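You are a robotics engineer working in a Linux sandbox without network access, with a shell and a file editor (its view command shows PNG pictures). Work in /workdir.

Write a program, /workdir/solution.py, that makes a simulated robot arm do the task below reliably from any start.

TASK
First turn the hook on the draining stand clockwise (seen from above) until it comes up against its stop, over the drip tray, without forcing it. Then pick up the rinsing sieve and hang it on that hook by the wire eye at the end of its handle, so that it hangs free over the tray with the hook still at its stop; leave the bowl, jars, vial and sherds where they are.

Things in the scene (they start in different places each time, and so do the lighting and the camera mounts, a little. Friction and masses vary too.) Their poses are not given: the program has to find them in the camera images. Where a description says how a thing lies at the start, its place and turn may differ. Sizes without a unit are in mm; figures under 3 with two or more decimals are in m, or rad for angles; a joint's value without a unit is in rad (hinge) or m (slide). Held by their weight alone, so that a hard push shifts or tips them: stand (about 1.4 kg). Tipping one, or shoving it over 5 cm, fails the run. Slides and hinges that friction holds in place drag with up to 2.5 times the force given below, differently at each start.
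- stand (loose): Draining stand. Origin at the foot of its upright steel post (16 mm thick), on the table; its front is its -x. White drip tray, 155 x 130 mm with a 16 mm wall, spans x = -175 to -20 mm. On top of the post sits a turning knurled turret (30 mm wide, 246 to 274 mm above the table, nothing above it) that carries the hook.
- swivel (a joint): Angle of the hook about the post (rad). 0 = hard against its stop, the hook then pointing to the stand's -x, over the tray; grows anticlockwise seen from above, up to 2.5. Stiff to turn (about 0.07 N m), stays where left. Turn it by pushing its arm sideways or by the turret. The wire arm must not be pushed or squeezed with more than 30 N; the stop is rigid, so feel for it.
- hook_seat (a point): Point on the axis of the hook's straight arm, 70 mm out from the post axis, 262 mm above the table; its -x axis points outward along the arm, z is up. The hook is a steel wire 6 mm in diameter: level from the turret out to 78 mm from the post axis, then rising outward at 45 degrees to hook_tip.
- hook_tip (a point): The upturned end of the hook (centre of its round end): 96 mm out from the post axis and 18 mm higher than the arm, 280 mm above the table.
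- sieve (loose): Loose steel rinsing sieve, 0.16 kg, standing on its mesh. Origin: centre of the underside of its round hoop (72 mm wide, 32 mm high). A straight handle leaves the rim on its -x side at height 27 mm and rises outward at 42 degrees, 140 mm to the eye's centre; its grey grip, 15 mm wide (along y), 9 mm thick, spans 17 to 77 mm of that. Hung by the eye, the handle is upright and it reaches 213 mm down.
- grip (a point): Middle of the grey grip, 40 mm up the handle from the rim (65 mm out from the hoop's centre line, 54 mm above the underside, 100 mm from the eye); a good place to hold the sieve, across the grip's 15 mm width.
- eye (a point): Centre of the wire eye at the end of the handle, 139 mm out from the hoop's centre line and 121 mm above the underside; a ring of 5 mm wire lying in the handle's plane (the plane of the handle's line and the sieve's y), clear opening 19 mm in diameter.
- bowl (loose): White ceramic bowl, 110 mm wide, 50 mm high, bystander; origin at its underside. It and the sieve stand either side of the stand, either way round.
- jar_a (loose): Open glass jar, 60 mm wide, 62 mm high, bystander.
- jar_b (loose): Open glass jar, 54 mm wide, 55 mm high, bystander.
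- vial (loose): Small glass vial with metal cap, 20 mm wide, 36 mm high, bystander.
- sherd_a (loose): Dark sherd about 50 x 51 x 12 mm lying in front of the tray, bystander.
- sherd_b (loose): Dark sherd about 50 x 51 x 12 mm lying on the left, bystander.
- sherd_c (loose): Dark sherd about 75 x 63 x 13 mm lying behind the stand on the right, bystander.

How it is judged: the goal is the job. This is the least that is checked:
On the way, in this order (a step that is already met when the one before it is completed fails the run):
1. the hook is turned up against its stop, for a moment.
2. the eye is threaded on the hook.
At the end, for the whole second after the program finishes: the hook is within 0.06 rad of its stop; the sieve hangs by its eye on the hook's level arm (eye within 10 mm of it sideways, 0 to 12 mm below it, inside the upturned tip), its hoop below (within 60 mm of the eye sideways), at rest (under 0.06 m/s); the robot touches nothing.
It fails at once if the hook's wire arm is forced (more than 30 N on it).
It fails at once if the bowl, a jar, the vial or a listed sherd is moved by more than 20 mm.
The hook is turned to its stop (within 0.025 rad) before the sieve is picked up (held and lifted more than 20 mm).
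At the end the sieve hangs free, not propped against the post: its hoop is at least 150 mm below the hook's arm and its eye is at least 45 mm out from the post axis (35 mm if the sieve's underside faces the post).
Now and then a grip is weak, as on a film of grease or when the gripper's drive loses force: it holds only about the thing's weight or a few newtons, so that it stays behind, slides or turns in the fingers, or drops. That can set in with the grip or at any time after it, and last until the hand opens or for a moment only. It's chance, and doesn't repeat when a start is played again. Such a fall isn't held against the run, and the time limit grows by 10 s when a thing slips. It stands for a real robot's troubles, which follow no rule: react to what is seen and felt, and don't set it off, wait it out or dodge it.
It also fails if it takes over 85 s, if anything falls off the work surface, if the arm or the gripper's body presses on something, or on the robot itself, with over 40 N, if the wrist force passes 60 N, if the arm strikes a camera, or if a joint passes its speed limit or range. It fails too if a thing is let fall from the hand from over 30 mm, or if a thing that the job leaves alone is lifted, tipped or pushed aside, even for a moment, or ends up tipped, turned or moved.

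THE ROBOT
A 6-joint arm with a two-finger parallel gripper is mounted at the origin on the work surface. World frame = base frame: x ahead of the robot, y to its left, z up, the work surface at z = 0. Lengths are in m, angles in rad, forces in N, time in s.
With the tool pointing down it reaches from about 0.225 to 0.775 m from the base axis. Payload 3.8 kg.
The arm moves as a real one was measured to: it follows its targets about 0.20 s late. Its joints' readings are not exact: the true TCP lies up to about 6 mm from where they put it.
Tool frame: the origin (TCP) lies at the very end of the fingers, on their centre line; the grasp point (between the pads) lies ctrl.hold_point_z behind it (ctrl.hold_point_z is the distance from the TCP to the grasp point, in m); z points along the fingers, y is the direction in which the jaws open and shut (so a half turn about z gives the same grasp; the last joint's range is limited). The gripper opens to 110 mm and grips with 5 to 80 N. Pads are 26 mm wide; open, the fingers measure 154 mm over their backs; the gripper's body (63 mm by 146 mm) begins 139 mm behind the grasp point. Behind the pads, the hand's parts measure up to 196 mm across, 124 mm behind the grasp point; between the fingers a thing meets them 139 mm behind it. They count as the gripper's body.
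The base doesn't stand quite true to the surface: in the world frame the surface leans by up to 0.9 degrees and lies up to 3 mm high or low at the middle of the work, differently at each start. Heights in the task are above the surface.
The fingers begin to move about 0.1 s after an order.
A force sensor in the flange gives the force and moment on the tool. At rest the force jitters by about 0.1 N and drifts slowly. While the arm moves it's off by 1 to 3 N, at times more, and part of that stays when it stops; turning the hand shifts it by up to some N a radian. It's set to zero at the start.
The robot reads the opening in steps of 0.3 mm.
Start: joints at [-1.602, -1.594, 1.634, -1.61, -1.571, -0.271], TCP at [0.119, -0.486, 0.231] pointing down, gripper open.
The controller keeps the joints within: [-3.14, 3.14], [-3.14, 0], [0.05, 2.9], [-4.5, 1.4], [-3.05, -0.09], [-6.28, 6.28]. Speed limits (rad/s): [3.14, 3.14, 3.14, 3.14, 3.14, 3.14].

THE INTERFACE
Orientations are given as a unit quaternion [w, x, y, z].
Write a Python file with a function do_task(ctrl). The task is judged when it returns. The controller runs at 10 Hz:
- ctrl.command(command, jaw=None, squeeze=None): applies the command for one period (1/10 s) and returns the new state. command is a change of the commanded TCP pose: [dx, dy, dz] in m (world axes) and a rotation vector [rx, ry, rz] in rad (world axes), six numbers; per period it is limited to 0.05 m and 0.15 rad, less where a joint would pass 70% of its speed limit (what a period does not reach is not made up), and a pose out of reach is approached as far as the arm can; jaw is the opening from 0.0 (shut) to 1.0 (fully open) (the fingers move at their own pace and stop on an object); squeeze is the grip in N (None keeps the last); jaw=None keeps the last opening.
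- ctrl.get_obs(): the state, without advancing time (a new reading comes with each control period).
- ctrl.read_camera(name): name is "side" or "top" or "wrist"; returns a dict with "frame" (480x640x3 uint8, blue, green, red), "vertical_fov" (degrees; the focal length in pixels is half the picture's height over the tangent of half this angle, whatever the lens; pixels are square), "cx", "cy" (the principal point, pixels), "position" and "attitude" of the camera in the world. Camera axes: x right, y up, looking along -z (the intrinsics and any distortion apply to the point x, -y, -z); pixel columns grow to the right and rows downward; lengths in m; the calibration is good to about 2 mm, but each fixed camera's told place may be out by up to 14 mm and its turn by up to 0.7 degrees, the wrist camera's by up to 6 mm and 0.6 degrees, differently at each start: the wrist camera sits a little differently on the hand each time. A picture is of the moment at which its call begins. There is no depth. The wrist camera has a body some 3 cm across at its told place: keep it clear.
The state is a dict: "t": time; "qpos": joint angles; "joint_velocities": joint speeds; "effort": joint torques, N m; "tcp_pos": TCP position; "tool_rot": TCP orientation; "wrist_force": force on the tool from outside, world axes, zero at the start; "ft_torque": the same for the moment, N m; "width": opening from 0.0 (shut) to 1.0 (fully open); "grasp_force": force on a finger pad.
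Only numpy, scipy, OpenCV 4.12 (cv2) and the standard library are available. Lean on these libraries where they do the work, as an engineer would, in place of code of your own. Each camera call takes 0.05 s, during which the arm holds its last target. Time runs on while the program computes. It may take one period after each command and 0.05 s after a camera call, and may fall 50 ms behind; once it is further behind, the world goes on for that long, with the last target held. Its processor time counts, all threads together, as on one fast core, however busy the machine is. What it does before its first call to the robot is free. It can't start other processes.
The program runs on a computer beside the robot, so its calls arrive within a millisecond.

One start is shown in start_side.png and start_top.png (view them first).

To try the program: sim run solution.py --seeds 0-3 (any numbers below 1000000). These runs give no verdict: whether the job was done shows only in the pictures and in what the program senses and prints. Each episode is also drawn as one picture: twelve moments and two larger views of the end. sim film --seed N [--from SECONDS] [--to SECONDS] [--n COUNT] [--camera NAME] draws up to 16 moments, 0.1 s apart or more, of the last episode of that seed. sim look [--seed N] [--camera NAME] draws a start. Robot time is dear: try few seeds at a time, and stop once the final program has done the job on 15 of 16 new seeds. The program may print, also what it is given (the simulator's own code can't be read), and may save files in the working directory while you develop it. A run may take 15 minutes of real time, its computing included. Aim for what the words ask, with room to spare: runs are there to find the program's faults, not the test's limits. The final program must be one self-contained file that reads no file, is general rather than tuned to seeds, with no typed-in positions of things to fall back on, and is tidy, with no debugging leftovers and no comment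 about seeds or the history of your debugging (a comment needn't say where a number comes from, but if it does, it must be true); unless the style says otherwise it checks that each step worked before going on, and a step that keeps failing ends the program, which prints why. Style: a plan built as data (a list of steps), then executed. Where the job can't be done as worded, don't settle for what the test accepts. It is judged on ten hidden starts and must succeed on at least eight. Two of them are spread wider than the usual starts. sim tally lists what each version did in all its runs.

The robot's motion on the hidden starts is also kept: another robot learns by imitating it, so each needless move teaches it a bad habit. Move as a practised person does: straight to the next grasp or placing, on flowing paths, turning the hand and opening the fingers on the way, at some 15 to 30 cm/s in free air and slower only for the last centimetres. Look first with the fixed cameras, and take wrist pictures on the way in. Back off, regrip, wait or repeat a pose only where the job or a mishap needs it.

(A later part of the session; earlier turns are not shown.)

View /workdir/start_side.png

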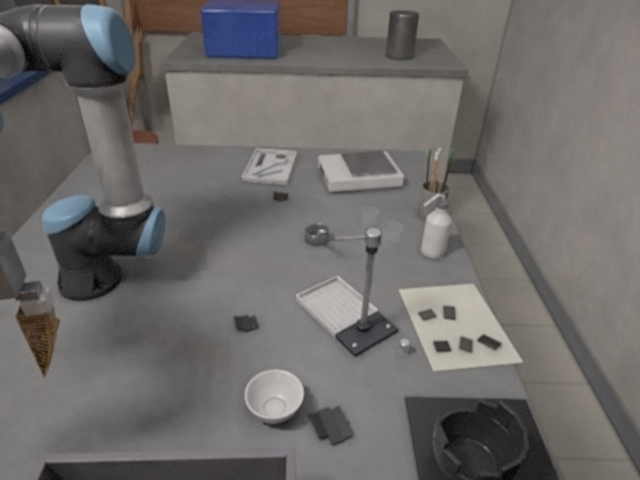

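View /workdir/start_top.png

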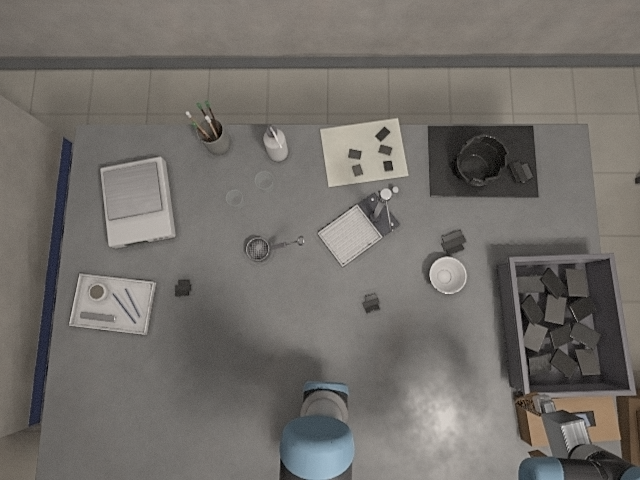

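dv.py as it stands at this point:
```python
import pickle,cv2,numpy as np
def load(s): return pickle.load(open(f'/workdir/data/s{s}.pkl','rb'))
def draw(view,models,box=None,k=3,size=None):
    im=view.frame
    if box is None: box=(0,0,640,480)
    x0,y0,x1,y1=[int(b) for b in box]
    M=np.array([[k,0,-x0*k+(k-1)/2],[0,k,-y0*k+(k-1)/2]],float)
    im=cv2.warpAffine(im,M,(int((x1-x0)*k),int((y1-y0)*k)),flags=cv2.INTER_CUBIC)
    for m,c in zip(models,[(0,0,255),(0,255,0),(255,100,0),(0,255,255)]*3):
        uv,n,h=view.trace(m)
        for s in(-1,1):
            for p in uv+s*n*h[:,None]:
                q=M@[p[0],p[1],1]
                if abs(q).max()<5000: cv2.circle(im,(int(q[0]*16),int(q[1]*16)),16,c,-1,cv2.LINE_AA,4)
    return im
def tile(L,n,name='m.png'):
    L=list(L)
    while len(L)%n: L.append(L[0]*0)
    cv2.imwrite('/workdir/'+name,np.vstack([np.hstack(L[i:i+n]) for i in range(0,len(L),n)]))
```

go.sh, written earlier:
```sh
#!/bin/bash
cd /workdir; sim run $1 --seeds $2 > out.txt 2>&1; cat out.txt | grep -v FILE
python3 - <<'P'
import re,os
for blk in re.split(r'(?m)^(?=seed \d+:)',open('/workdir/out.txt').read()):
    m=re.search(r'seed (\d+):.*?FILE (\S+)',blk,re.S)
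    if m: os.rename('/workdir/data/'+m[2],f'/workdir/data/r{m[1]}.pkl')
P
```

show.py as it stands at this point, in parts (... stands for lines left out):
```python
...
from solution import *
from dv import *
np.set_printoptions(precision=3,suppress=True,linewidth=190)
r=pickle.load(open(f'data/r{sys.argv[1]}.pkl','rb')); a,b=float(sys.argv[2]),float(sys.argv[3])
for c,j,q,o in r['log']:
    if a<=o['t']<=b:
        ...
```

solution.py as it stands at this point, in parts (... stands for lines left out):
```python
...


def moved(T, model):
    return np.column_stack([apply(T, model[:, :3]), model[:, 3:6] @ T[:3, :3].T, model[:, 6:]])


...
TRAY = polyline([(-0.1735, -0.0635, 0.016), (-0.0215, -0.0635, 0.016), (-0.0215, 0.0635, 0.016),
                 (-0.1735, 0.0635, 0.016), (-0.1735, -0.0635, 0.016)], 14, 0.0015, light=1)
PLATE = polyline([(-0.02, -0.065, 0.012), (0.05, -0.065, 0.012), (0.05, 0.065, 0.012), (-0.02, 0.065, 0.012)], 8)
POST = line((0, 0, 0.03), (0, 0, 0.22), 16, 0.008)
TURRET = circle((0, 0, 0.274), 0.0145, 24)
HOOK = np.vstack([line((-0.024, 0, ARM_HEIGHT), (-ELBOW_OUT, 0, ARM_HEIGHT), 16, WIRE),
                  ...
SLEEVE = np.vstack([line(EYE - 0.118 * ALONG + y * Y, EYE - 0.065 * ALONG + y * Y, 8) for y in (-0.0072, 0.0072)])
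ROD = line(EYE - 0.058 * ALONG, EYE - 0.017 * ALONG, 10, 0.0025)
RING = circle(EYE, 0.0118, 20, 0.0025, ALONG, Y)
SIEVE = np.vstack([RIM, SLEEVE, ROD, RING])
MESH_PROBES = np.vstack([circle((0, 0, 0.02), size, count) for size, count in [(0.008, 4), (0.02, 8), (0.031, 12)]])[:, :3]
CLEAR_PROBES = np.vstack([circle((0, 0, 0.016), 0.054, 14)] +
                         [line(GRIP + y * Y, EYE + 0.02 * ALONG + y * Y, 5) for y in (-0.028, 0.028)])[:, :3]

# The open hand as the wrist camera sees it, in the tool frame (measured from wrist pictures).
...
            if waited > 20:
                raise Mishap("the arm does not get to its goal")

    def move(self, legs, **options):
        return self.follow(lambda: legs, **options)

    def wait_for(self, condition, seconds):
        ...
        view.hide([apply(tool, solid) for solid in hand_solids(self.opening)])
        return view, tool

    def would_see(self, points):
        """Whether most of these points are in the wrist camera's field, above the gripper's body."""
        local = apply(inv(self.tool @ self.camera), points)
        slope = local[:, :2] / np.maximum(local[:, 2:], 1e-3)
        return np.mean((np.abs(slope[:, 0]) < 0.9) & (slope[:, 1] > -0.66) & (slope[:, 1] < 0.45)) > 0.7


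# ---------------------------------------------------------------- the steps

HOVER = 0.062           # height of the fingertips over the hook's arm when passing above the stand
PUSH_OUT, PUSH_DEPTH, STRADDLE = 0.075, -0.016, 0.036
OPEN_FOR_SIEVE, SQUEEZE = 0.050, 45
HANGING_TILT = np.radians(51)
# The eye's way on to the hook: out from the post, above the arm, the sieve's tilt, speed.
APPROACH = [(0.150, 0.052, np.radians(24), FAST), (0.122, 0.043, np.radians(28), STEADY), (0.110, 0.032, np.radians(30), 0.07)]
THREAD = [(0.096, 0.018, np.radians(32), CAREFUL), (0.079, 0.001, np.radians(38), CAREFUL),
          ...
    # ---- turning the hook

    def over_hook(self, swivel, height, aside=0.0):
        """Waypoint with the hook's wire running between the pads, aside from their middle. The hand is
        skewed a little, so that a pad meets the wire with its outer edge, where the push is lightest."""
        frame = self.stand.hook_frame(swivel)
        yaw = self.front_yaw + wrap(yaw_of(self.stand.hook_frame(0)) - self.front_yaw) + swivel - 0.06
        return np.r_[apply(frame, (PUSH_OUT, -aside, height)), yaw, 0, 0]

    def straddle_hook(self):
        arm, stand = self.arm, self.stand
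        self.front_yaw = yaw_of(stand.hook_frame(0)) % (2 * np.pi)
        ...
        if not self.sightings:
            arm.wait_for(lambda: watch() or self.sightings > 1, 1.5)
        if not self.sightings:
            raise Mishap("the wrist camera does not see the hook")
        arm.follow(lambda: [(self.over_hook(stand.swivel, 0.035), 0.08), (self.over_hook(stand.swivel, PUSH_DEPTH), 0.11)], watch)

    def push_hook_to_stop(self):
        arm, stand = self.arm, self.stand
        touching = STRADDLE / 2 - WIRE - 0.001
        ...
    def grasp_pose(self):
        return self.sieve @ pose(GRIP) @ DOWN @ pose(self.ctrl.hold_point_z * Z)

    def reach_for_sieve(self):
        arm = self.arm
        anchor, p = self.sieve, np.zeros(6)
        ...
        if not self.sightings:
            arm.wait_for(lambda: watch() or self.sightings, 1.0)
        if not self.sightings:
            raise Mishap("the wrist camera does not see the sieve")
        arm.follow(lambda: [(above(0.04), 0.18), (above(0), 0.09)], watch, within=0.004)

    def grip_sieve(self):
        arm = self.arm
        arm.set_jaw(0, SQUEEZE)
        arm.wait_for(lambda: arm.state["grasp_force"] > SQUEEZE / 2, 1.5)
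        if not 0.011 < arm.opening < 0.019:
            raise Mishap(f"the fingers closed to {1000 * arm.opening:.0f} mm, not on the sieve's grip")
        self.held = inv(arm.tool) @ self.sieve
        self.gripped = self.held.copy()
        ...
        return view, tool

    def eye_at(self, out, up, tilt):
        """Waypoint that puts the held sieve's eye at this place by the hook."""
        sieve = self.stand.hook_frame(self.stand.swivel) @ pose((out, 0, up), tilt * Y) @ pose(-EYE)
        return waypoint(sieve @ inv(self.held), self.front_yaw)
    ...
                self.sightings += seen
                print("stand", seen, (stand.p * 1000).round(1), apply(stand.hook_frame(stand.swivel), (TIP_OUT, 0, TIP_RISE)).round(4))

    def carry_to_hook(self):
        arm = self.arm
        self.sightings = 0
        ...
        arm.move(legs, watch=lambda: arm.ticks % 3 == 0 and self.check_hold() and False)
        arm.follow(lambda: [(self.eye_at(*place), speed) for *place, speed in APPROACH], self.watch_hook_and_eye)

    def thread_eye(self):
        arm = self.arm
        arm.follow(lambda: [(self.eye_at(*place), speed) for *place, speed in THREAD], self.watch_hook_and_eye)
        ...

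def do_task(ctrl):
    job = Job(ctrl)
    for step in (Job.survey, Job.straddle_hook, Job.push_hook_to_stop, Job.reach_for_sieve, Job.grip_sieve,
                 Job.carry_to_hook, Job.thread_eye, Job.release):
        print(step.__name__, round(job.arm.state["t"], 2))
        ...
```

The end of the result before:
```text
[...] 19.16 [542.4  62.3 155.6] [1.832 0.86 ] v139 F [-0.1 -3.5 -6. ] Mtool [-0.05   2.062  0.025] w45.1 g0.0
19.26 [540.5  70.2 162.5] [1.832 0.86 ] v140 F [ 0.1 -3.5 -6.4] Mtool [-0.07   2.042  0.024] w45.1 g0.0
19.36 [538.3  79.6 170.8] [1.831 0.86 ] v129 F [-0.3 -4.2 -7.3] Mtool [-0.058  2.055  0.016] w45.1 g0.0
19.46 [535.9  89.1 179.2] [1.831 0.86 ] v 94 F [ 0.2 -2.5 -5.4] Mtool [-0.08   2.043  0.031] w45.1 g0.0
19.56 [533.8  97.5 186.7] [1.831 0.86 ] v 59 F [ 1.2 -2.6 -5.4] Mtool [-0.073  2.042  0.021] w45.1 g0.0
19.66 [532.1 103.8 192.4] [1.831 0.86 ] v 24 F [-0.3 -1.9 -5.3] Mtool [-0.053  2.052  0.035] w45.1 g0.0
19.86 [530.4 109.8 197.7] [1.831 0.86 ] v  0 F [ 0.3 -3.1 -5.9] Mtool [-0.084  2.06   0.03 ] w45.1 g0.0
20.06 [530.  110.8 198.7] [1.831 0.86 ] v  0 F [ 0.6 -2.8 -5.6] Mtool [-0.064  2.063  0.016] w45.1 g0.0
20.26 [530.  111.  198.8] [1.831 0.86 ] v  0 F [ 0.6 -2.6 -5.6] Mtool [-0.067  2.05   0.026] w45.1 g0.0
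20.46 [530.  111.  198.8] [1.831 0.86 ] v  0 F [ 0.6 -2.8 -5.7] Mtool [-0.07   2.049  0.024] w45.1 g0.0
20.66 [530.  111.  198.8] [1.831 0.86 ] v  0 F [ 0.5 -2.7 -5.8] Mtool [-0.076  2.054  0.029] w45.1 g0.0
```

View /workdir/pics/film_28_0.png

```bash
cd /workdir; cat > shots.py <<'E'
import sys
from dv import *
r=pickle.load(open(f'data/r{sys.argv[1]}.pkl','rb')); L=[]
for a in sys.argv[2:]:
    n={'s':'side','t':'top'}.get(a[0],'wrist'); t=float(a.lstrip('st'))
    s=min((s for s in r['shots'] if s[0]==n),key=lambda s:abs(s[2]['t']-t)); im=s[3]['frame'].copy()
    cv2.putText(im,'%.2f'%s[2]['t'],(5,470),0,.8,(0,255,255),2); L.append(im)
tile(L,3)
E
python3 shots.py 0 3.3 7.5 10.5 11.36 11.7 12.06 14.16 15.16 15.9 16.66 17.4 20.5
```

View /workdir/m.png

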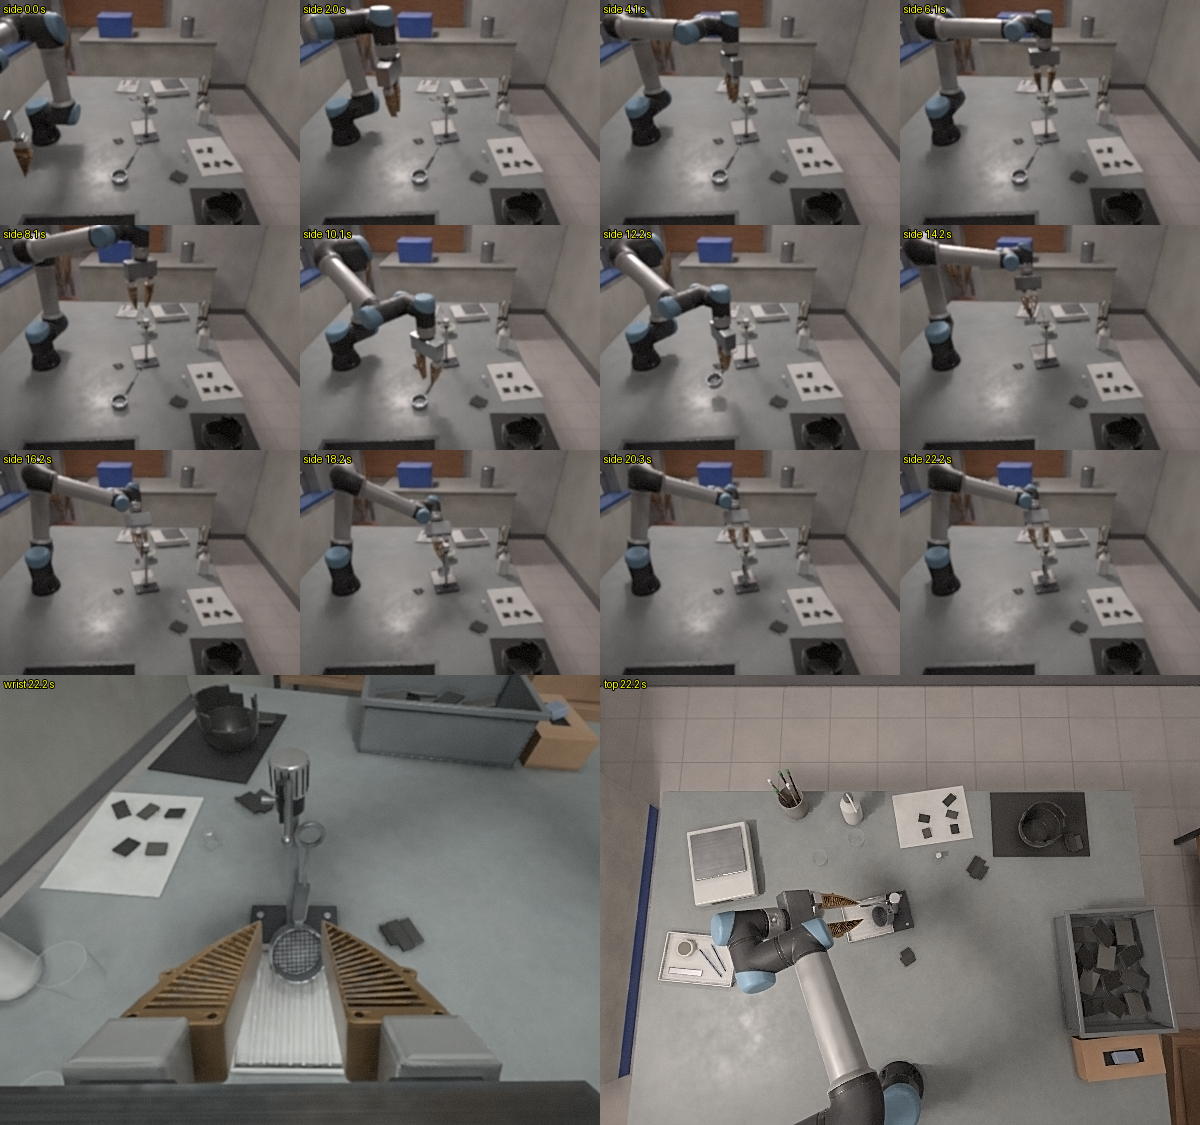

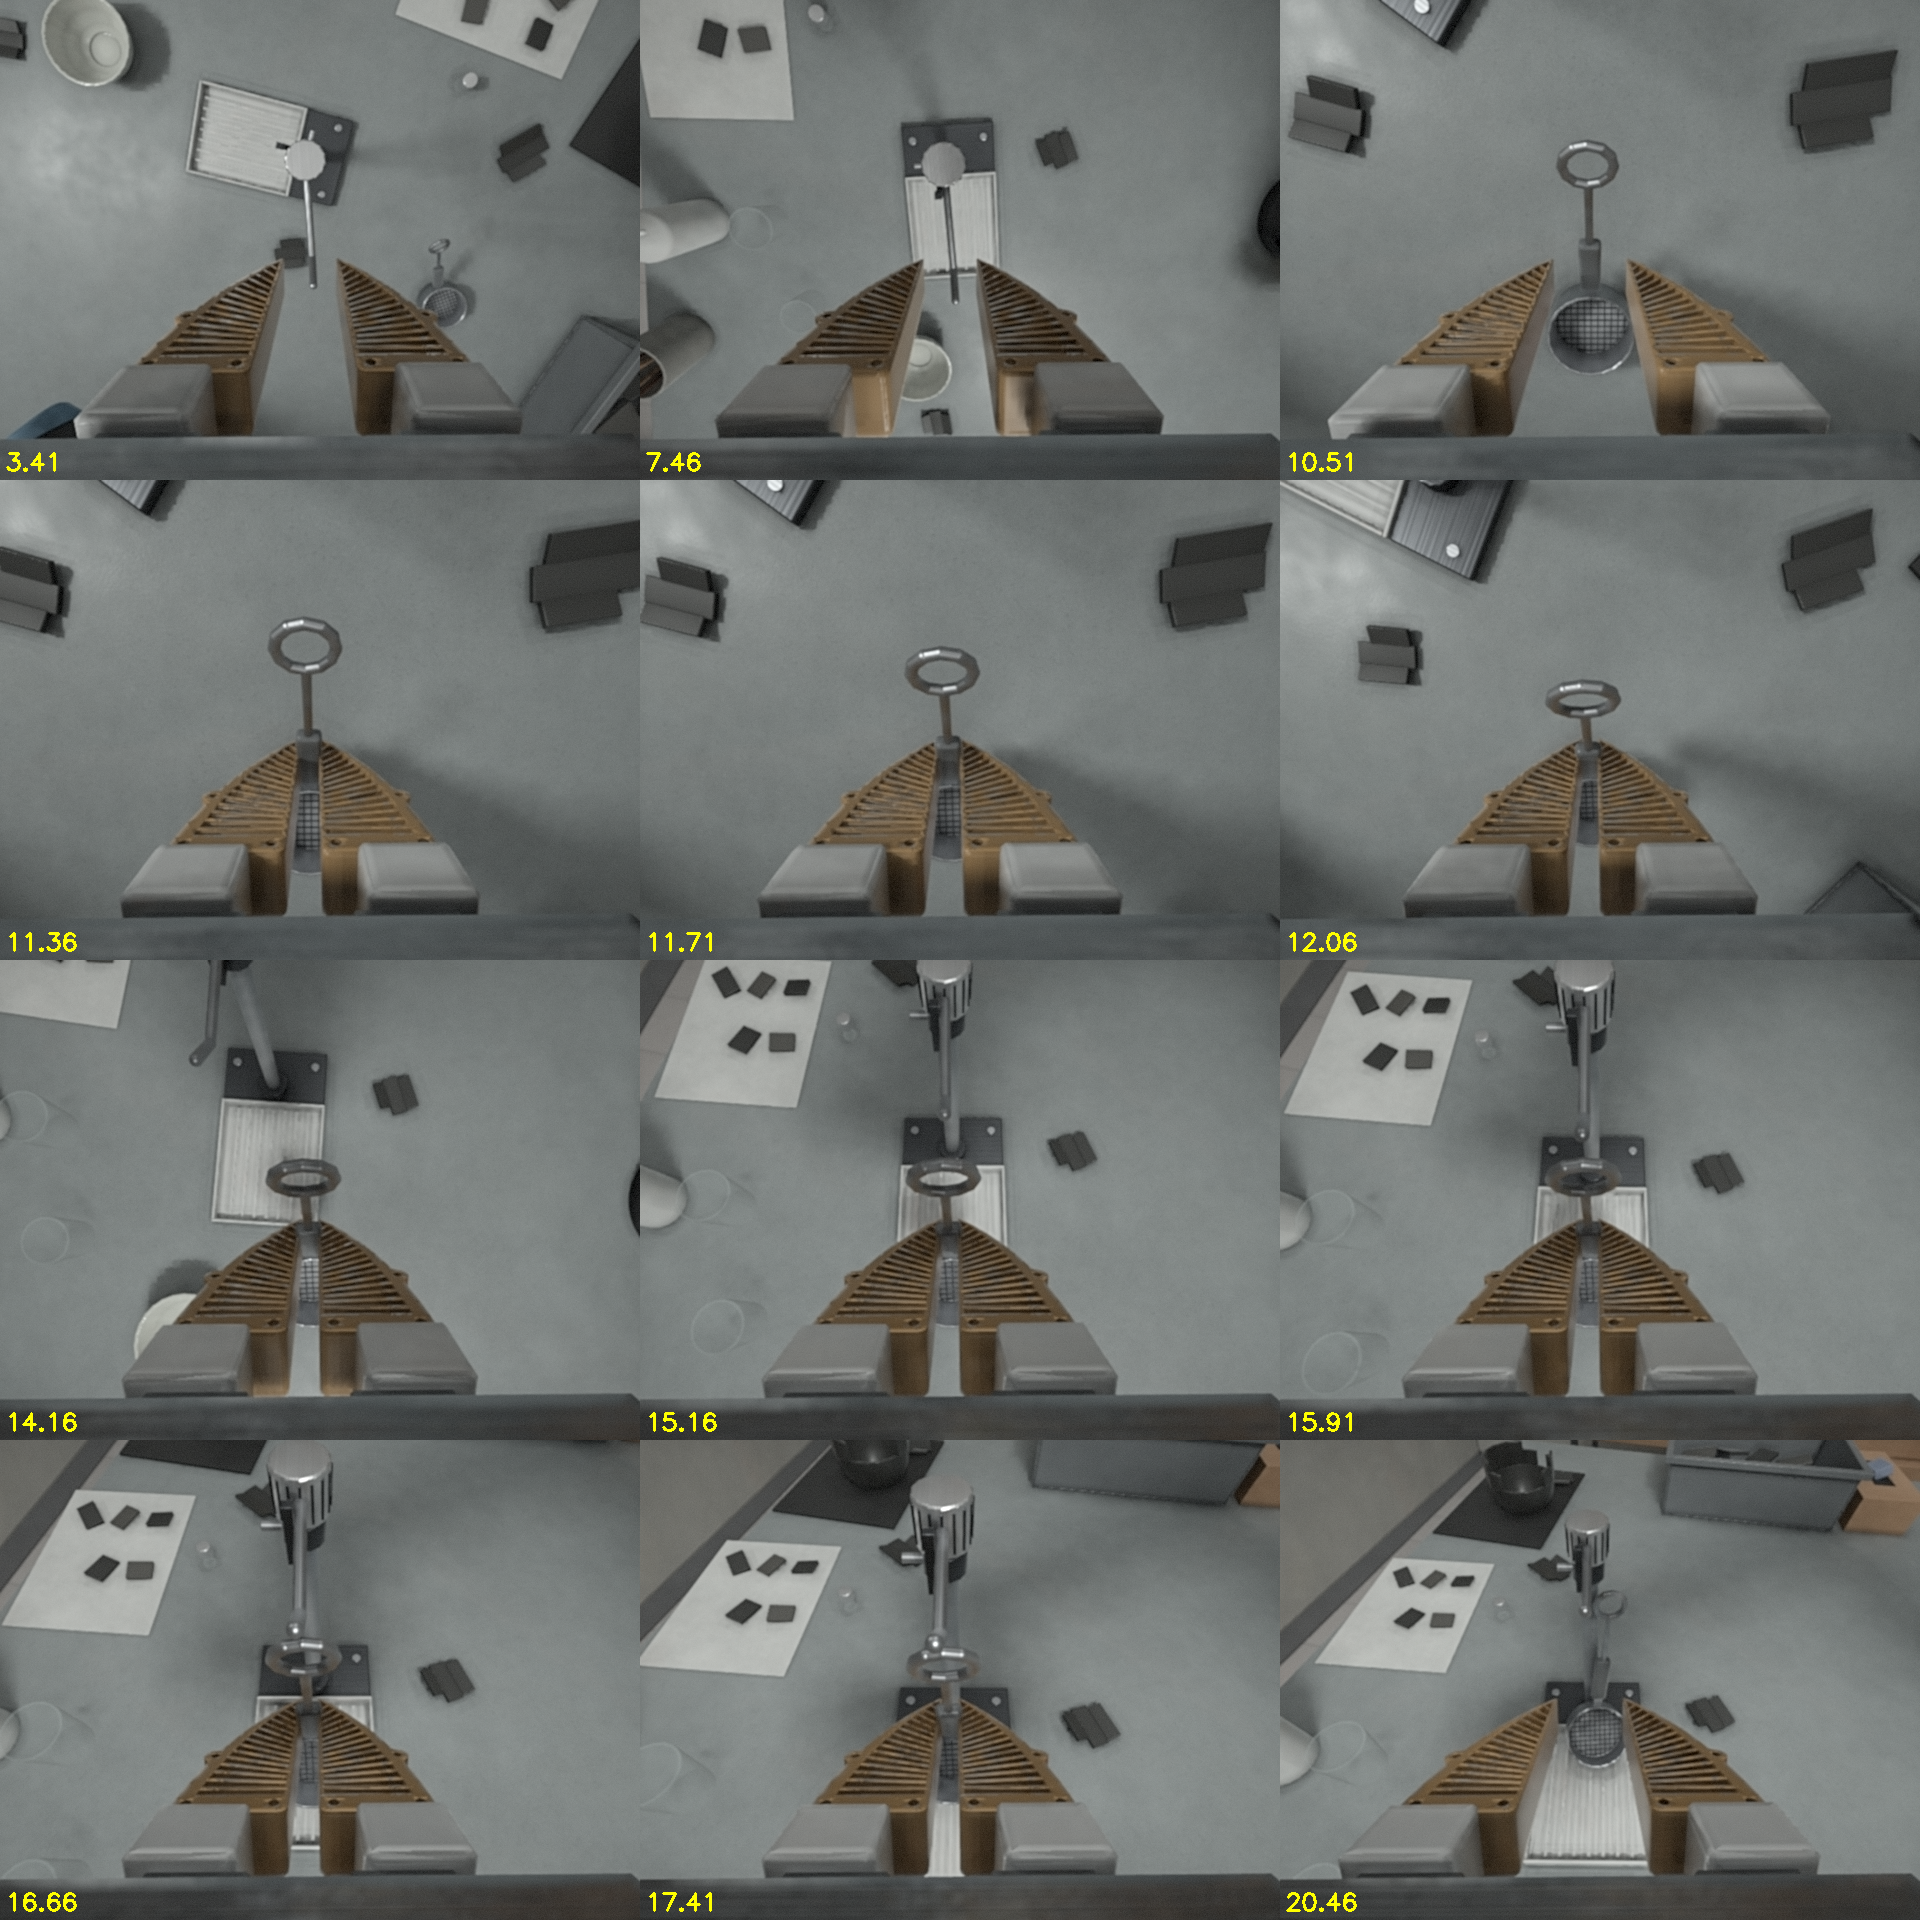

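```bash
cd /workdir; python3 - <<'E'
s=open('p1.py').read()
s=s.replace("""    return np.column_stack([apply(T, model[:, :3]), model[:, 3:6] @ T[:3, :3].T, model[:, 6:]])""",
"""    return np.concatenate([apply(T, model[..., :3]), model[..., 3:6] @ T[:3, :3].T, model[..., 6:]], axis=-1)""")
s=s.replace("POST = line((0, 0, 0.03), (0, 0, 0.22), 16, 0.008)","POST = np.vstack([line((0, 0, 0.03), (0, 0, 0.22), 16, 0.008), line((0, 0, 0.25), (0, 0, 0.272), 4, 0.015)])")
s=s.replace("SIEVE = np.vstack([RIM, SLEEVE, ROD, RING])\n","""SIEVE = np.vstack([RIM, SLEEVE, ROD, RING])
HOOP = np.array([0, 0, 0.016])
HOOP_CORNERS = np.vstack([RIM[:, :3], RIM[:, :3] * (1, 1, 0)])
""")
s+='''

def fit_sieve(view, rough, anchor, spread):
    """Refine a rough pose, held to anchor by spread. Returns it and the share of the outline matched."""
    relative = inv(anchor) @ rough
    start = np.r_[apply(relative, GRIP) - GRIP, turn_between(np.eye(4), relative)]
    p, matched = fit(lambda q: [moved(anchor @ nudge(q, GRIP), SIEVE)], [view], start, spread, [5, 3, 2, 2])
    return anchor @ nudge(p, GRIP), matched.mean()


def find_fallen_sieve(view, near, radius):
    """Look for the sieve round a point in a wrist picture, allowing for it to lean on something."""
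    places = near * (1, 1, 0) + flat_shifts(radius, 0.004)
    rims = view.support([RIM[::2]], places, 1.5)[0].mean(1).reshape(round(len(places) ** 0.5), -1)
    leans = [pose(HOOP, np.cross(Z, towards)) @ pose(-HOOP) for towards in flat_shifts(0.42, 0.14) if norm(towards) < 0.45]
    attitudes = [pose(rotvec=yaw * Z) @ lean for yaw in np.radians(np.arange(0, 360, 4)) for lean in leans]
    models = np.array([moved(T, SIEVE[::2]) for T in attitudes])
    results = []
    for index in peaks_of(rims, 7, 6):
        place = places.reshape(*rims.shape, 3)[index]
        scores = view.support(models, place[None], 2.0)[:, 0].mean(1)
        for i in np.argsort(-scores)[:4]:
            _, rough = best_sieve(view, [pose(place) @ attitudes[i]], flat_shifts(0.009, 0.003), 1.5)
            results.append(fit_sieve(view, rough, rough, [0.01, 0.01, 0.006, 0.1, 0.1, 0.1]))
    return max(results, key=lambda result: result[1])


def free_places(top):
    """Points on the table, at a comfortable reach, with no edge in the top picture near them."""
    cell = 0.005
    grid = table_grid(cell, 0.0)
    edges = cv2.dilate(norm(gradient_of(cv2.GaussianBlur(top.image, (0, 0), 1.2)), axis=-1), None)
    room = cell * cv2.distanceTransform(np.uint8(sample(edges, top.project(grid)[0]) < 3.0), cv2.DIST_L2, 5)
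    reach = norm(grid, axis=-1)
    return grid[::4, ::4][((room > 0.075) & (reach > 0.34) & (reach < 0.55))[::4, ::4]]
'''
open('p1.py','w').write(s)
s=open('p2.py').read()
s=s[:s.index('# ---------------------------------------------------------------- the steps')]
open('p2.py','w').write(s)
E
cat > p3.py <<'E'
# ---------------------------------------------------------------- the steps

HOVER = 0.062           # height of the fingertips over the hook's arm when they pass above the stand
PUSH_OUT, PUSH_DEPTH, STRADDLE = 0.075, -0.016, 0.036
OPEN_FOR_GRIP, SQUEEZE = 0.050, 45
STANDOFF = 0.13         # the fingertips come in this far above the grip, which is over the eye
HANGING_TILT, SEAT_OUT = np.radians(51), 0.063
# The eye's way on to the hook: out from the post, above the arm, the sieve's tilt, speed.
APPROACH = [(0.150, 0.052, np.radians(25), FAST), (0.124, 0.044, np.radians(30), STEADY), (0.110, 0.032, np.radians(32), 0.07)]
THREAD = [(0.096, 0.018, np.radians(36), CAREFUL), (0.080, 0.002, np.radians(44), CAREFUL),
          (0.073, 0.000, HANGING_TILT, CAREFUL), (SEAT_OUT, -0.001, HANGING_TILT, CAREFUL)]
# Ways for the sieve to slip: it pivots between the pads and slides along its handle.
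SLIPS = [nudge(np.r_[0, 0, 0, pitch * Y], GRIP) @ pose(-slide * ALONG)
         for pitch in np.arange(-0.15, 0.7, 0.025) for slide in np.arange(-0.006, 0.06, 0.006)]
EYE_END = np.vstack([ROD[4:], RING])
SLIPPED_EYES = np.array([moved(slip, EYE_END) for slip in SLIPS])


def distance_to_segment(points, a, b):
    along = np.clip((points - a) @ (b - a) / ((b - a) @ (b - a)), 0, 1)
    return norm(points - a - along[..., None] * (b - a), axis=-1)


def detour(start, goal, centre, radius):
    """Points from start to goal that keep outside a circle, on its side towards the robot."""
    facing = np.arctan2(*-centre[::-1])
    first, last = (facing + wrap(np.arctan2(*(end - centre)[::-1]) - facing) for end in (start, goal))
    sense = np.sign(last - first)
    first += sense * np.arccos(min(1, radius / norm(start - centre)))
    last -= sense * np.arccos(min(1, radius / norm(goal - centre)))
    angles = np.linspace(first, last, 8) if sense * (last - first) > 0 else []
    return np.array([start, *(centre + radius * np.array([np.cos(a), np.sin(a)]) for a in angles), goal])


def hide_sieve(view, sieve):
    uv, _, half = view.trace(moved(sieve, np.vstack([ROD, RING])))
    for centre, radius in zip(uv.astype(int), half.astype(int)):
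        cv2.circle(view.clear, tuple(centre), int(radius) + 4, 0, -1)
    view.hide([apply(sieve, HOOP_CORNERS), apply(sieve, SLEEVE[:, :3])])


class Job:
    """What is known of the scene, and the steps that the plan is made of."""

    def __init__(self, ctrl):
        self.ctrl, self.arm = ctrl, Arm(ctrl)
        self.stand = None
        self.front_yaw = None   # the hand's yaw when it faces the hook at its stop
        self.places = None      # free spots to put the sieve down
        self.sieve = None       # the sieve's pose in the world, when last seen out of the hand
        self.gripped = None     # its pose in the tool frame as it was gripped ...
        self.held = None        # ... and as it is now; None when it is not in the hand
        self.doubts = 0         # pictures in a row that did not show the eye where it should be

    def survey(self):
        top, side = View(self.ctrl.read_camera("top"), 4.0), View(self.ctrl.read_camera("side"), 2.0)
        if self.arm.camera is None:
            self.arm.camera = calibrate_wrist(self.ctrl.read_camera("wrist"), self.arm.tool)
        self.stand = find_stand(top, side)
        self.front_yaw = yaw_of(self.stand.hook_frame(0)) % (2 * np.pi)
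        self.sieve = find_sieve(top, side)[0]
        self.places = free_places(top)

    def clearance(self, tool, opening):
        """Room between the hand, taken as a few boxes, and the post and hook."""
        gap = opening / 2
        boxes = np.array([[(-0.014, -gap - 0.016, -0.03), (0.014, gap + 0.016, 0)],         # fingertips
                          [(-0.016, -gap - 0.040, -0.14), (0.016, gap + 0.040, -0.03)],     # fingers
                          [(-0.032, -max(0.073, gap + 0.043), -0.24), (0.032, max(0.073, gap + 0.043), -0.14)],
                          [(-0.098, -0.028, -0.245), (-0.03, 0.013, -0.2)],                 # camera
                          [(-0.05, -0.05, -0.40), (0.05, 0.05, -0.24)]])                    # wrist
        parts = self.stand.model(self.stand.p)[len(BASE):]
        local = apply(inv(tool), parts[:, :3])[:, None]
        outside = np.maximum(boxes[:, 0] - local, local - boxes[:, 1])
        return ((norm(np.maximum(outside, 0), axis=-1) + np.minimum(outside.max(-1), 0)).min(1) - parts[:, 6]).min()

    def way_over_stand(self, goal, opening):
        """Legs to put before goal: none if the straight way is clear, else stay high for long enough."""
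        start = self.arm.lead
        for share in np.linspace(0, 1, 9):
            via = start + share * (goal - start)
            via[2] = max(start[2], goal[2])
            if min(self.clearance(hand_pose(way), opening) for way in np.linspace(via, goal, 14)[1:-1]) > 0.03:
                break
        return [(via, FAST)] if share else []

    # ---- turning the hook

    def over_hook(self, swivel, height, aside=0.0):
        """Waypoint with the hook's wire running between the pads, aside from their middle. The hand is
        skewed a little, so that a pad meets the wire with its outer edge, where the push is lightest."""
        yaw = self.front_yaw + wrap(yaw_of(self.stand.hook_frame(0)) - self.front_yaw) + swivel - 0.06
        return np.r_[apply(self.stand.hook_frame(swivel), (PUSH_OUT, -aside, height)), yaw, 0, 0]

    def straddle_hook(self):
        arm, stand = self.arm, self.stand
        start, sightings = arm.lead, 0

        def watch():
            nonlocal sightings
            if arm.ticks % 2 == 0 and arm.would_see(stand.model(stand.p)) and arm.tool[2, 3] > ARM_HEIGHT + 0.03:
                view, _ = arm.look()
                stand.track(view, 0.008 if sightings else 0.028)
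                stand.vote_swivel(view)
                sightings += stand.track(view)

        def route():
            above = self.over_hook(stand.swivel, HOVER)
            back = (start - above)[:2]
            return [(above + np.r_[0.06 * back / max(norm(back), 0.06), 0.005, 0, 0, 0], FAST), (above, 0.18)]

        arm.set_jaw(STRADDLE)
        arm.follow(route, watch)
        if not sightings and not arm.wait_for(lambda: watch() or sightings, 1.2):
            raise Mishap("the wrist camera does not see the hook")
        arm.follow(lambda: [(self.over_hook(stand.swivel, 0.035), 0.08), (self.over_hook(stand.swivel, PUSH_DEPTH), 0.11)], watch)

    def push_hook_to_stop(self):
        """Sweep the hook round with one pad, then creep until the pad's force rises above the drag."""
        arm, stand = self.arm, self.stand
        aside, first, drags = STRADDLE / 2 - WIRE, stand.swivel, []

        def pushed_to():
            x, y, _ = apply(inv(stand.hook_frame(0)), arm.tool[:3, 3])
            return np.arctan2(y, x) + np.arctan2(aside, PUSH_OUT)

        def watch():
            drags.append(arm.state["grasp_force"])
            if arm.ticks % 3 == 0 and 0.2 < pushed_to() < first - 0.1:
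                stand.p[6] = pushed_to()
                stand.track(arm.look()[0], 0.004)

        def stopped():
            drags.append(arm.state["grasp_force"])
            return pushed_to() < 0.1 and drags[-1] > np.median(drags[-8:]) + 0.25

        angles = np.linspace(first, min(0.1, first), 12)
        arm.follow(lambda: [(self.over_hook(angle, PUSH_DEPTH, aside), 0.11) for angle in angles], watch)
        felt = arm.move([(self.over_hook(angle, PUSH_DEPTH, aside), CREEP) for angle in (0, -0.07, -0.14)], stopped, within=0.001)
        end = pushed_to()
        arm.halt()
        arm.move([(self.over_hook(end, PUSH_DEPTH + 0.004, aside - 0.008), CAREFUL), (self.over_hook(end, HOVER, aside - 0.008), 0.18)])
        stand.p[6] = 0
        seen = stand.track(arm.look()[0], 0.008)
        if not seen or abs(stand.swivel) > (0.04 if felt else 0.015):
            raise Mishap(f"the hook is not seen at its stop ({stand.swivel:.3f} rad)")

    # ---- picking up the sieve

    def reach_for_sieve(self):
        arm = self.arm
        anchor, sightings = self.sieve, 0

        def watch():
            nonlocal sightings
            near = norm(arm.tool[:2, 3] - self.sieve[:2, 3]) < 0.18 and arm.tool[2, 3] > 0.065
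            if arm.ticks % 2 == 0 and near and arm.would_see(moved(self.sieve, SIEVE)):
                view, _ = arm.look()
                size = 0.008 if sightings else 0.03
                turned = [self.sieve @ nudge(np.r_[0, 0, 0, angle * Z], GRIP) for angle in steps(4 * size, 0.04)]
                _, rough = best_sieve(view, turned, flat_shifts(size, size / 7), 1.5)
                found, matched = fit_sieve(view, rough, anchor, [0.02, 0.02, 0.004, 0.012, 0.012, 0.2])
                if matched > 0.5:
                    self.sieve, sightings = found, sightings + 1

        def backed(distance):
            return waypoint(self.sieve @ grasp @ pose(-distance * Z), yaw)

        yaw = self.front_yaw + wrap(yaw_of(self.sieve) - self.front_yaw)
        grasps = [pose(GRIP, np.radians(lean) * Y) @ DOWN @ pose(self.ctrl.hold_point_z * Z) for lean in (0, 10, -10, 20, 30)]
        room = [min(self.clearance(self.sieve @ g @ pose(-d * Z), OPEN_FOR_GRIP) for d in (0, 0.06, STANDOFF)) for g in grasps]
        grasp = grasps[np.argmax(np.minimum(room, 0.025))]
        if max(room) < 0.005:
            raise Mishap("the sieve lies too close to the post to get at its grip")
        lead_in = self.way_over_stand(backed(STANDOFF), OPEN_FOR_GRIP)
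        arm.set_jaw(OPEN_FOR_GRIP)
        arm.follow(lambda: lead_in + [(backed(STANDOFF), FAST)], watch)
        if not sightings and not arm.wait_for(lambda: watch() or sightings, 1.0):
            raise Mishap("the wrist camera does not see the sieve")
        arm.follow(lambda: [(backed(0.035), 0.2), (backed(0), 0.1)], watch, within=0.005)

    def grip_sieve(self):
        arm = self.arm
        arm.set_jaw(0, SQUEEZE)
        arm.wait_for(lambda: arm.state["grasp_force"] > 2 or arm.opening < 0.004, 1.0)
        if not 0.009 < arm.opening < 0.019:
            raise Mishap(f"the fingers closed to {1000 * arm.opening:.0f} mm, not on the sieve's grip")
        self.held = self.gripped = inv(arm.tool) @ self.sieve
        self.doubts = 0

    # ---- watching the hold

    def see_hold(self):
        """Find the eye in a wrist picture and update the sieve's pose in the hand."""
        view, tool = self.arm.look()

        def settled(anchor, spread):
            p, matched = fit(lambda q: [moved(tool @ anchor @ nudge(q, GRIP), EYE_END)], [view], np.zeros(6), spread, [5, 3, 2])
            return anchor @ nudge(p, GRIP), matched.mean()

        held, matched = settled(self.held, [0.0003, 0.001, 0.0003, 0.005, 0.02, 0.005])
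        if matched < 0.6:
            support = view.support(moved(tool @ self.gripped, SLIPPED_EYES), np.outer([0, 0.006, 0.012], tool[:3, 2]), 1.5).mean(-1)
            slip, sink = np.unravel_index(support.argmax(), support.shape)
            other, better = settled(pose(0.006 * sink * Z) @ self.gripped @ SLIPS[slip], [0.004, 0.001, 0.004, 0.01, 0.05, 0.01])
            if better > matched + 0.2:
                held, matched = other, better
        self.doubts = 0 if matched > 0.45 else self.doubts + 1
        if not self.doubts:
            self.held = held
        return view, tool

    def check_hold(self, every):
        """Check the fingers now and the eye every few periods; returns the picture if one was taken."""
        if self.arm.opening < 0.008:
            raise Mishap("the sieve's grip has slid out of the fingers")
        if self.arm.ticks % every and not self.doubts:
            return None
        picture = self.see_hold()
        if self.doubts >= 3:
            raise Mishap("the eye is no longer seen in the hand")
        if norm(apply(self.held, EYE) - apply(self.gripped, EYE)) > 0.022:
            raise Mishap("the sieve has slipped too far in the fingers")
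        return picture

    # ---- hanging it up

    def eye_at(self, out, up, tilt):
        """Waypoint that puts the held sieve's eye at this place by the hook."""
        sieve = self.stand.hook_frame(self.stand.swivel) @ pose((out, 0, up), tilt * Y) @ pose(-EYE)
        return waypoint(sieve @ inv(self.held), self.front_yaw)

    def eye_by_hook(self):
        """Where the held sieve's eye is: out from the post, aside, above the arm."""
        return apply(inv(self.stand.hook_frame(self.stand.swivel)) @ self.arm.tool @ self.held, EYE)

    def round_stand(self, start, goal, shares):
        """Waypoints at these shares of the way from start to goal, passing in front of the stand."""
        path = detour(start[:2], goal[:2], apply(self.stand.hook_frame(0), 0.03 * X)[:2], 0.165)
        run = np.cumsum(np.r_[0, norm(np.diff(path, axis=0), axis=1)])
        ways = start + np.outer(shares, goal - start)
        ways[:, :2] = np.column_stack([np.interp(shares * run[-1], run, column) for column in path.T])
        return ways

    def carry_to_hook(self):
        arm, stand = self.arm, self.stand
        start, goal, sightings = arm.lead, self.eye_at(*APPROACH[0][:3]), 0

        def watch():
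            nonlocal sightings
            in_view = arm.would_see(stand.model(stand.p)[-len(HOOK):]) and self.eye_by_hook()[0] > TIP_OUT
            picture = self.check_hold(2 if in_view else 3)
            if picture and in_view:
                view, tool = picture
                hide_sieve(view, tool @ self.held)
                sightings += stand.track(view, 0.006 if sightings else 0.012)

        shares = np.linspace(0, 1, 13)[1:-1]
        ways = self.round_stand(start, goal, shares)
        ways[:, 2] = np.interp(shares, [0, 0.1, 0.4, 1], [start[2], start[2] + 0.08, goal[2] - 0.06, goal[2]])
        ways[:, 3] = np.interp(shares, [0, 0.85], [start[3], goal[3]])
        ways[:, 4] = np.interp(shares, [0.5, 1], [start[4], goal[4]])
        arm.move([(start + np.r_[0.03 * Z, 0, 0, 0], STEADY)] + [(way, FAST) for way in ways], watch)
        arm.follow(lambda: [(self.eye_at(*place), speed) for *place, speed in APPROACH], watch)
        if sightings < 2 and not arm.wait_for(lambda: watch() or sightings >= 2, 1.0):
            raise Mishap("the wrist camera does not see the hook")
        self.watch = watch

    def thread_eye(self):
        """Slide the eye down the upturned end and in along the arm, then lower it until the arm takes the weight."""
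        arm = self.arm
        forces, moments = deque([arm.state["wrist_force"]], maxlen=6), []

        def watch():
            forces.append(arm.state["wrist_force"])
            if norm(forces[-1] - forces[0]) > 9:
                raise Mishap("the eye has caught on something")
            if self.eye_by_hook()[0] > TIP_OUT + 0.012:
                self.watch()
            else:
                self.check_hold(3)

        def borne():
            moments.append(arm.state["ft_torque"] @ arm.tool[:3, 1])
            return self.eye_by_hook()[2] < -0.001 and max(moments[-4:]) - moments[-1] > 0.15

        arm.follow(lambda: [(self.eye_at(*place), speed) for *place, speed in THREAD], watch)
        if not arm.move([(self.eye_at(SEAT_OUT, -0.014, HANGING_TILT), CREEP)], borne, within=0.001):
            raise Mishap("the eye does not come to rest on the hook")
        arm.halt()

    def release(self):
        arm = self.arm
        self.sieve, self.held = arm.tool @ self.held, None
        arm.set_jaw(OPEN_FOR_GRIP)
        arm.wait_for(lambda: arm.opening > 0.028, 1.0)
        arm.move([(waypoint(arm.tool @ pose(-0.07 * Z), arm.lead[3]), 0.18)], within=0.01)

    def confirm_hanging(self):
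        for _ in range(6):
            view, _ = self.arm.look()
            _, rough = best_sieve(view, [self.sieve @ nudge(np.r_[0, 0, 0, a * Y], EYE) for a in steps(0.2, 0.02)], flat_shifts(0.006, 0.002), 1.5)
            found, matched = fit_sieve(view, rough, self.sieve, [0.01] * 3 + [0.1] * 3)
            T = inv(self.stand.hook_frame(0)) @ found
            print("hang", round(matched, 2), apply(T, EYE).round(4), apply(T, HOOP).round(4), np.degrees(turn_between(np.eye(4), T)).round(1))
            self.arm.tick()

    # ---- recovering

    def put_down(self):
        """Stand the sieve on the nearest free spot, if it is still in the hand."""
        arm = self.arm
        arm.halt()
        if self.held is None or arm.opening < 0.002:
            return
        if self.doubts or arm.opening < 0.008:
            self.held = self.gripped @ nudge(np.r_[0, 0, 0, 0.5 * Y], GRIP) @ pose(-0.04 * ALONG * (arm.opening < 0.008))
        out, aside, up = self.eye_by_hook()
        if out < 0.14 and abs(aside) < 0.05 and abs(up) < 0.08:
            arm.move([(arm.lead + np.r_[(0.15 - out) * self.stand.hook_frame(0)[:3, 0], 0, 0, 0], 0.1)])
        now = hand_pose(arm.lead) @ self.held
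        lowest = apply(now, HOOP_CORNERS)[:, 2].min()
        places = sorted([*self.places, self.sieve[:3, 3]], key=lambda place: norm((place - now[:3, 3])[:2]))
        for place in places:
            spot = pose(np.r_[place[:2], self.sieve[2, 3]], yaw_of(now) * Z)
            if min(self.clearance(spot @ inv(hold), OPEN_FOR_GRIP) for hold in (self.held, self.gripped)) > 0.04:
                break
        goal = waypoint(spot @ inv(self.held), arm.lead[3])
        height = 0.08 if norm((place - now[:3, 3])[:2]) > 0.06 else np.clip(lowest, 0.02, 0.08)
        ways = self.round_stand(arm.lead, goal + np.r_[height * Z, 0, 0, 0], np.linspace(0, 1, 7)[1:])
        arm.move([(way, 0.2) for way in ways], lambda: arm.opening < 0.002)
        forces = deque(maxlen=5)

        def landed():
            forces.append(arm.state["wrist_force"][2])
            return forces[-1] - min(forces) > 4 or arm.opening < 0.002

        arm.move([(goal + np.r_[0.02 * Z, 0, 0, 0], 0.08), (goal - np.r_[0.002 * Z, 0, 0, 0], 0.03)], landed, within=0.002)
        arm.halt()

    def find_sieve_again(self):
        """Open the hand, rise, and look for the sieve where it was let go or fell."""
        arm = self.arm
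        arm.halt()
        near = apply(self.sieve if self.held is None else arm.tool @ self.held, HOOP)
        self.held = None
        arm.set_jaw(0.07)
        arm.wait_for(lambda: arm.opening > 0.04, 1.0)
        back = waypoint(arm.tool @ pose(-0.08 * Z), arm.lead[3])
        for height, radius in [(0.035 + STANDOFF, 0.12), (ARM_HEIGHT + HOVER, 0.24)]:
            above = np.r_[back[:2], max(height, back[2]), back[3], 0, 0]
            if self.clearance(hand_pose(above), 0.07) < 0.03:
                continue
            arm.move([(back, 0.18), (above, FAST)], within=0.01)
            back = above
            found, matched = find_fallen_sieve(arm.look()[0], near, radius)
            if matched > 0.55:
                self.sieve = found
                return
        raise Mishap("the sieve is not seen standing on its mesh near where it fell")


# ---------------------------------------------------------------- the plan

# If a step fails, its recovery steps are run and the plan goes on from its resume step.
Step = namedtuple("Step", "action recovery resume")
START_OVER = [Job.put_down, Job.find_sieve_again], Job.reach_for_sieve
PLAN = [
    Step(Job.survey, [], Job.survey),
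    Step(Job.straddle_hook, [], Job.straddle_hook),
    Step(Job.push_hook_to_stop, [], Job.straddle_hook),
    Step(Job.reach_for_sieve, *START_OVER),
    Step(Job.grip_sieve, *START_OVER),
    Step(Job.carry_to_hook, *START_OVER),
    Step(Job.thread_eye, *START_OVER),
    Step(Job.release, *START_OVER),
    Step(Job.confirm_hanging, *START_OVER),
]
TRIES = 3


def do_task(ctrl):
    job = Job(ctrl)
    actions, failures, index = [step.action for step in PLAN], [0] * len(PLAN), 0
    while index < len(PLAN):
        step = PLAN[index]
        try:
            step.action(job)
            index += 1
        except Mishap as mishap:
            failures[index] += 1
            print(f"{step.action.__name__} failed: {mishap}")
            try:
                if failures[index] == TRIES:
                    raise Mishap(f"{step.action.__name__} failed {TRIES} times")
                for action in step.recovery:
                    action(job)
            except Mishap as reason:
                print(f"Giving up: {reason}.")
                return
            index = actions.index(step.resume)
    print("Done: the sieve hangs on the hook, and the hook is at its stop.")
E
cat > tail.py <<'E'

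# ---- dev instrumentation
def _instrument(verbose):
    import functools
    now=lambda j: round(j.arm.state['t'],2)
    def wrapstep(f):
        @functools.wraps(f)
        def g(j):
            t=now(j)
            try: return f(j)
            finally:
                x=''
                if f.__name__ in('straddle_hook','push_hook_to_stop','carry_to_hook'): x=(j.stand.p*1000).round(1)
                if f.__name__ in('thread_eye',) : x=(j.eye_by_hook()*1000).round(1)
                if f.__name__ in('grip_sieve','carry_to_hook','thread_eye') and j.held is not None: x=f'{x} eye in hand {(apply(j.held,EYE)*1000).round(1)} w{j.arm.opening*1000:.1f}'
                if f.__name__ in('reach_for_sieve','find_sieve_again'): x=f'{(j.sieve[:3,3]*1000).round(1)} {j.sieve[:3,2].round(2)}'
                print(f' {t}-{now(j)} {f.__name__} {x}')
        return g
    W={}
    w=lambda f: W.setdefault(f,wrapstep(f))
    for i,s in enumerate(PLAN): PLAN[i]=s._replace(action=w(s.action),recovery=[w(r) for r in s.recovery],resume=w(s.resume))
_task=do_task
def do_task(c):
    import traceback
    np.set_printoptions(suppress=True,linewidth=170)
    c=Rec(c); _instrument(False)
    try: _task(c)
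    except Exception: print(traceback.format_exc())
    print(' grip forces',sorted({round(o['grasp_force']) for _,j,_,o in c.log if j==0}))
    c.save()
E
cat > mk.sh <<'E'
cd /workdir; cat p1.py p2.py p3.py > solution.py; cat solution.py rec.py tail.py > dev.py
E
sed -i 's/def move(self, legs, \*\*options):/def move(self, legs, *arguments, **options):/; s/return self.follow(lambda: legs, \*\*options)/return self.follow(lambda: legs, *arguments, **options)/; s/def would_see(self, points):/def would_see(self, model):/; s/Whether most of these points are in/Whether most of a model is in/; s/local = apply(inv(self.tool @ self.camera), points)/local = apply(inv(self.tool @ self.camera), model[:, :3])/' p2.py
sh mk.sh; ./go.sh dev.py 0-2
```

```text
seed 0: ran (20.87 s, 0.22 s of it while the program computed)
  peaks (forces smoothed over 0.04 s; joint_speed as a share of its limit): {'wrist_N': 9.26, 'joint_speed': 0.57}
  printed:
     0.0-0.0 survey 
     0.0-3.92 straddle_hook [   3.8  -11.6    4.1    2.1    8.9   23.2 1872.5]
     3.92-7.17 push_hook_to_stop [ 2.5 -7.4  6.3  5.6  6.5 24.8 -1.1]
     7.17-10.52 reach_for_sieve [ 441.3 -295.4    0.6] [ 0. -0.  1.]
     10.52-10.82 grip_sieve  eye in hand [-74.3  -0.  -85.4] w12.3
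     10.82-14.52 carry_to_hook [ 0.5 -6.1  6.2  0.8  6.  22.2 -5.8] eye in hand [-74.6   0.2 -85.8] w12.3
     14.52-17.67 thread_eye [63.  -0.1 -9.6] eye in hand [-74.4   0.1 -86.3] w12.3
     17.67-18.67 release 
    hang 0.62 [ 0.0634  0.0004 -0.0087] [ 0.0711  0.0005 -0.1827] [-0.7 50.4  1.5]
    hang 0.7 [ 0.0619  0.0003 -0.0099] [ 0.0707  0.0007 -0.1839] [-0.4 50.   1.1]
    hang 0.65 [ 0.0625  0.0004 -0.0094] [ 0.0707  0.0008 -0.1834] [-0.4 50.2  1.1]
    hang 0.66 [ 0.0628  0.0003 -0.0091] [ 0.0712  0.0009 -0.1831] [-0.3 50.2  0.9]
    hang 0.62 [ 0.0627  0.0004 -0.0092] [ 0.0712  0.0009 -0.1832] [-0.3 50.1  1. ]
    hang 0.65 [ 0.0627  0.0004 -0.0092] [ 0.0711  0.0009 -0.1831] [-0.4 50.2  1. ]
     18.67-19.57 confirm_hanging 
    Done: the sieve hangs on the hook, and the hook is at its stop.
     grip forces [0, 45]
seed 1: ran (19.26 s, 0.21 s of it while the program computed)
  peaks (forces smoothed over 0.04 s; joint_speed as a share of its limit): {'wrist_N': 3.6, 'joint_speed': 0.45}
  printed:
     0.0-0.0 survey 
     0.0-3.86 straddle_hook [  24.4   -9.3   -0.5  -10.6    6.5   17.4 1267.2]
     3.86-6.66 push_hook_to_stop [24.5 -6.2  1.6 -9.6  8.  12.5 -6.1]
     6.66-9.81 reach_for_sieve [513.3 186.3   2.6] [0.01 0.   1.  ]
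     9.81-10.11 grip_sieve  eye in hand [-74.3  -0.  -85.5] w12.3
     10.11-12.96 carry_to_hook [ 22.9  -4.8   2.8 -16.    4.7   6.8 -10.4] eye in hand [-74.    0.4 -86.1] w12.3
     12.96-16.06 thread_eye [63.1 -0.  -8.7] eye in hand [-74.5   0.5 -85.7] w12.3
     16.06-17.06 release 
    hang 0.67 [ 0.0632  0.0001 -0.0086] [ 0.0704  0.0011 -0.1826] [-0.3 50.5  1.3]
    hang 0.67 [ 0.0626  0.0002 -0.0091] [ 0.0702  0.0015 -0.1831] [-0.9 50.4  2.7]
    hang 0.69 [ 0.0619 -0.     -0.0097] [ 0.0699  0.0009 -0.1837] [-0.3 50.3  1.3]
    hang 0.65 [ 0.0615 -0.0001 -0.0099] [ 0.0703  0.0011 -0.1839] [-0.  50.   0.9]
    hang 0.71 [ 0.0617  0.     -0.0097] [ 0.0702  0.0011 -0.1837] [-0.2 50.1  1.1]
    hang 0.69 [ 0.062  -0.     -0.0095] [ 0.0702  0.0008 -0.1835] [-0.3 50.2  1.3]
     17.06-17.96 confirm_hanging 
    Done: the sieve hangs on the hook, and the hook is at its stop.
     grip forces [0, 45]
seed 2: ran (18.11 s, 0.21 s of it while the program computed)
  peaks (forces smoothed over 0.04 s; joint_speed as a share of its limit): {'wrist_N': 4.8, 'joint_speed': 0.47}
  printed:
     0.0-0.0 survey 
     0.0-3.26 straddle_hook [   2.3  -16.7    0.3    4.3    2.9   16.2 1622. ]
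     3.26-6.31 push_hook_to_stop [  1.7 -13.3   1.3   5.9   6.4  18.4  -2.8]
     6.31-9.21 reach_for_sieve [581.1 273.    1.9] [-0.   -0.01  1.  ]
     9.21-9.51 grip_sieve  eye in hand [-74.3  -0.1 -85.4] w12.3
     9.51-11.76 carry_to_hook [  0.1 -11.5   1.3  -0.7   3.   13.    2.2] eye in hand [-73.9   0.  -86.2] w12.3
     11.76-14.91 thread_eye [ 63.    0.  -10.1] eye in hand [-73.9  -0.1 -86.5] w12.3
     14.91-15.91 release 
    hang 0.77 [ 0.0641  0.     -0.0088] [ 0.0713  0.0014 -0.1828] [ 0.2 50.5  0.6]
    hang 0.73 [ 0.0655  0.0001 -0.0074] [ 0.0715  0.0016 -0.1815] [-0.2 51.   1.4]
    hang 0.73 [ 0.0651  0.0001 -0.0078] [ 0.0715  0.0015 -0.1819] [ 0.2 50.8  0.6]
    hang 0.68 [ 0.0649  0.0001 -0.008 ] [ 0.0714  0.0017 -0.1821] [ 0.8 50.8 -0.3]
    hang 0.73 [ 0.0649  0.     -0.0079] [ 0.0714  0.0014 -0.182 ] [-0.1 50.8  1.1]
    hang 0.66 [ 0.0656  0.0001 -0.0074] [ 0.0716  0.0016 -0.1814] [ 0.4 51.   0.4]
     15.91-16.81 confirm_hanging 
    Done: the sieve hangs on the hook, and the hook is at its stop.
     grip forces [0, 45]
seed 0 drawn, picture: /workdir/pics/film_31_0.png
seed 1 drawn, picture: /workdir/pics/film_31_1.png
seed 2 drawn, picture: /workdir/pics/film_31_2.png
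3 run
```

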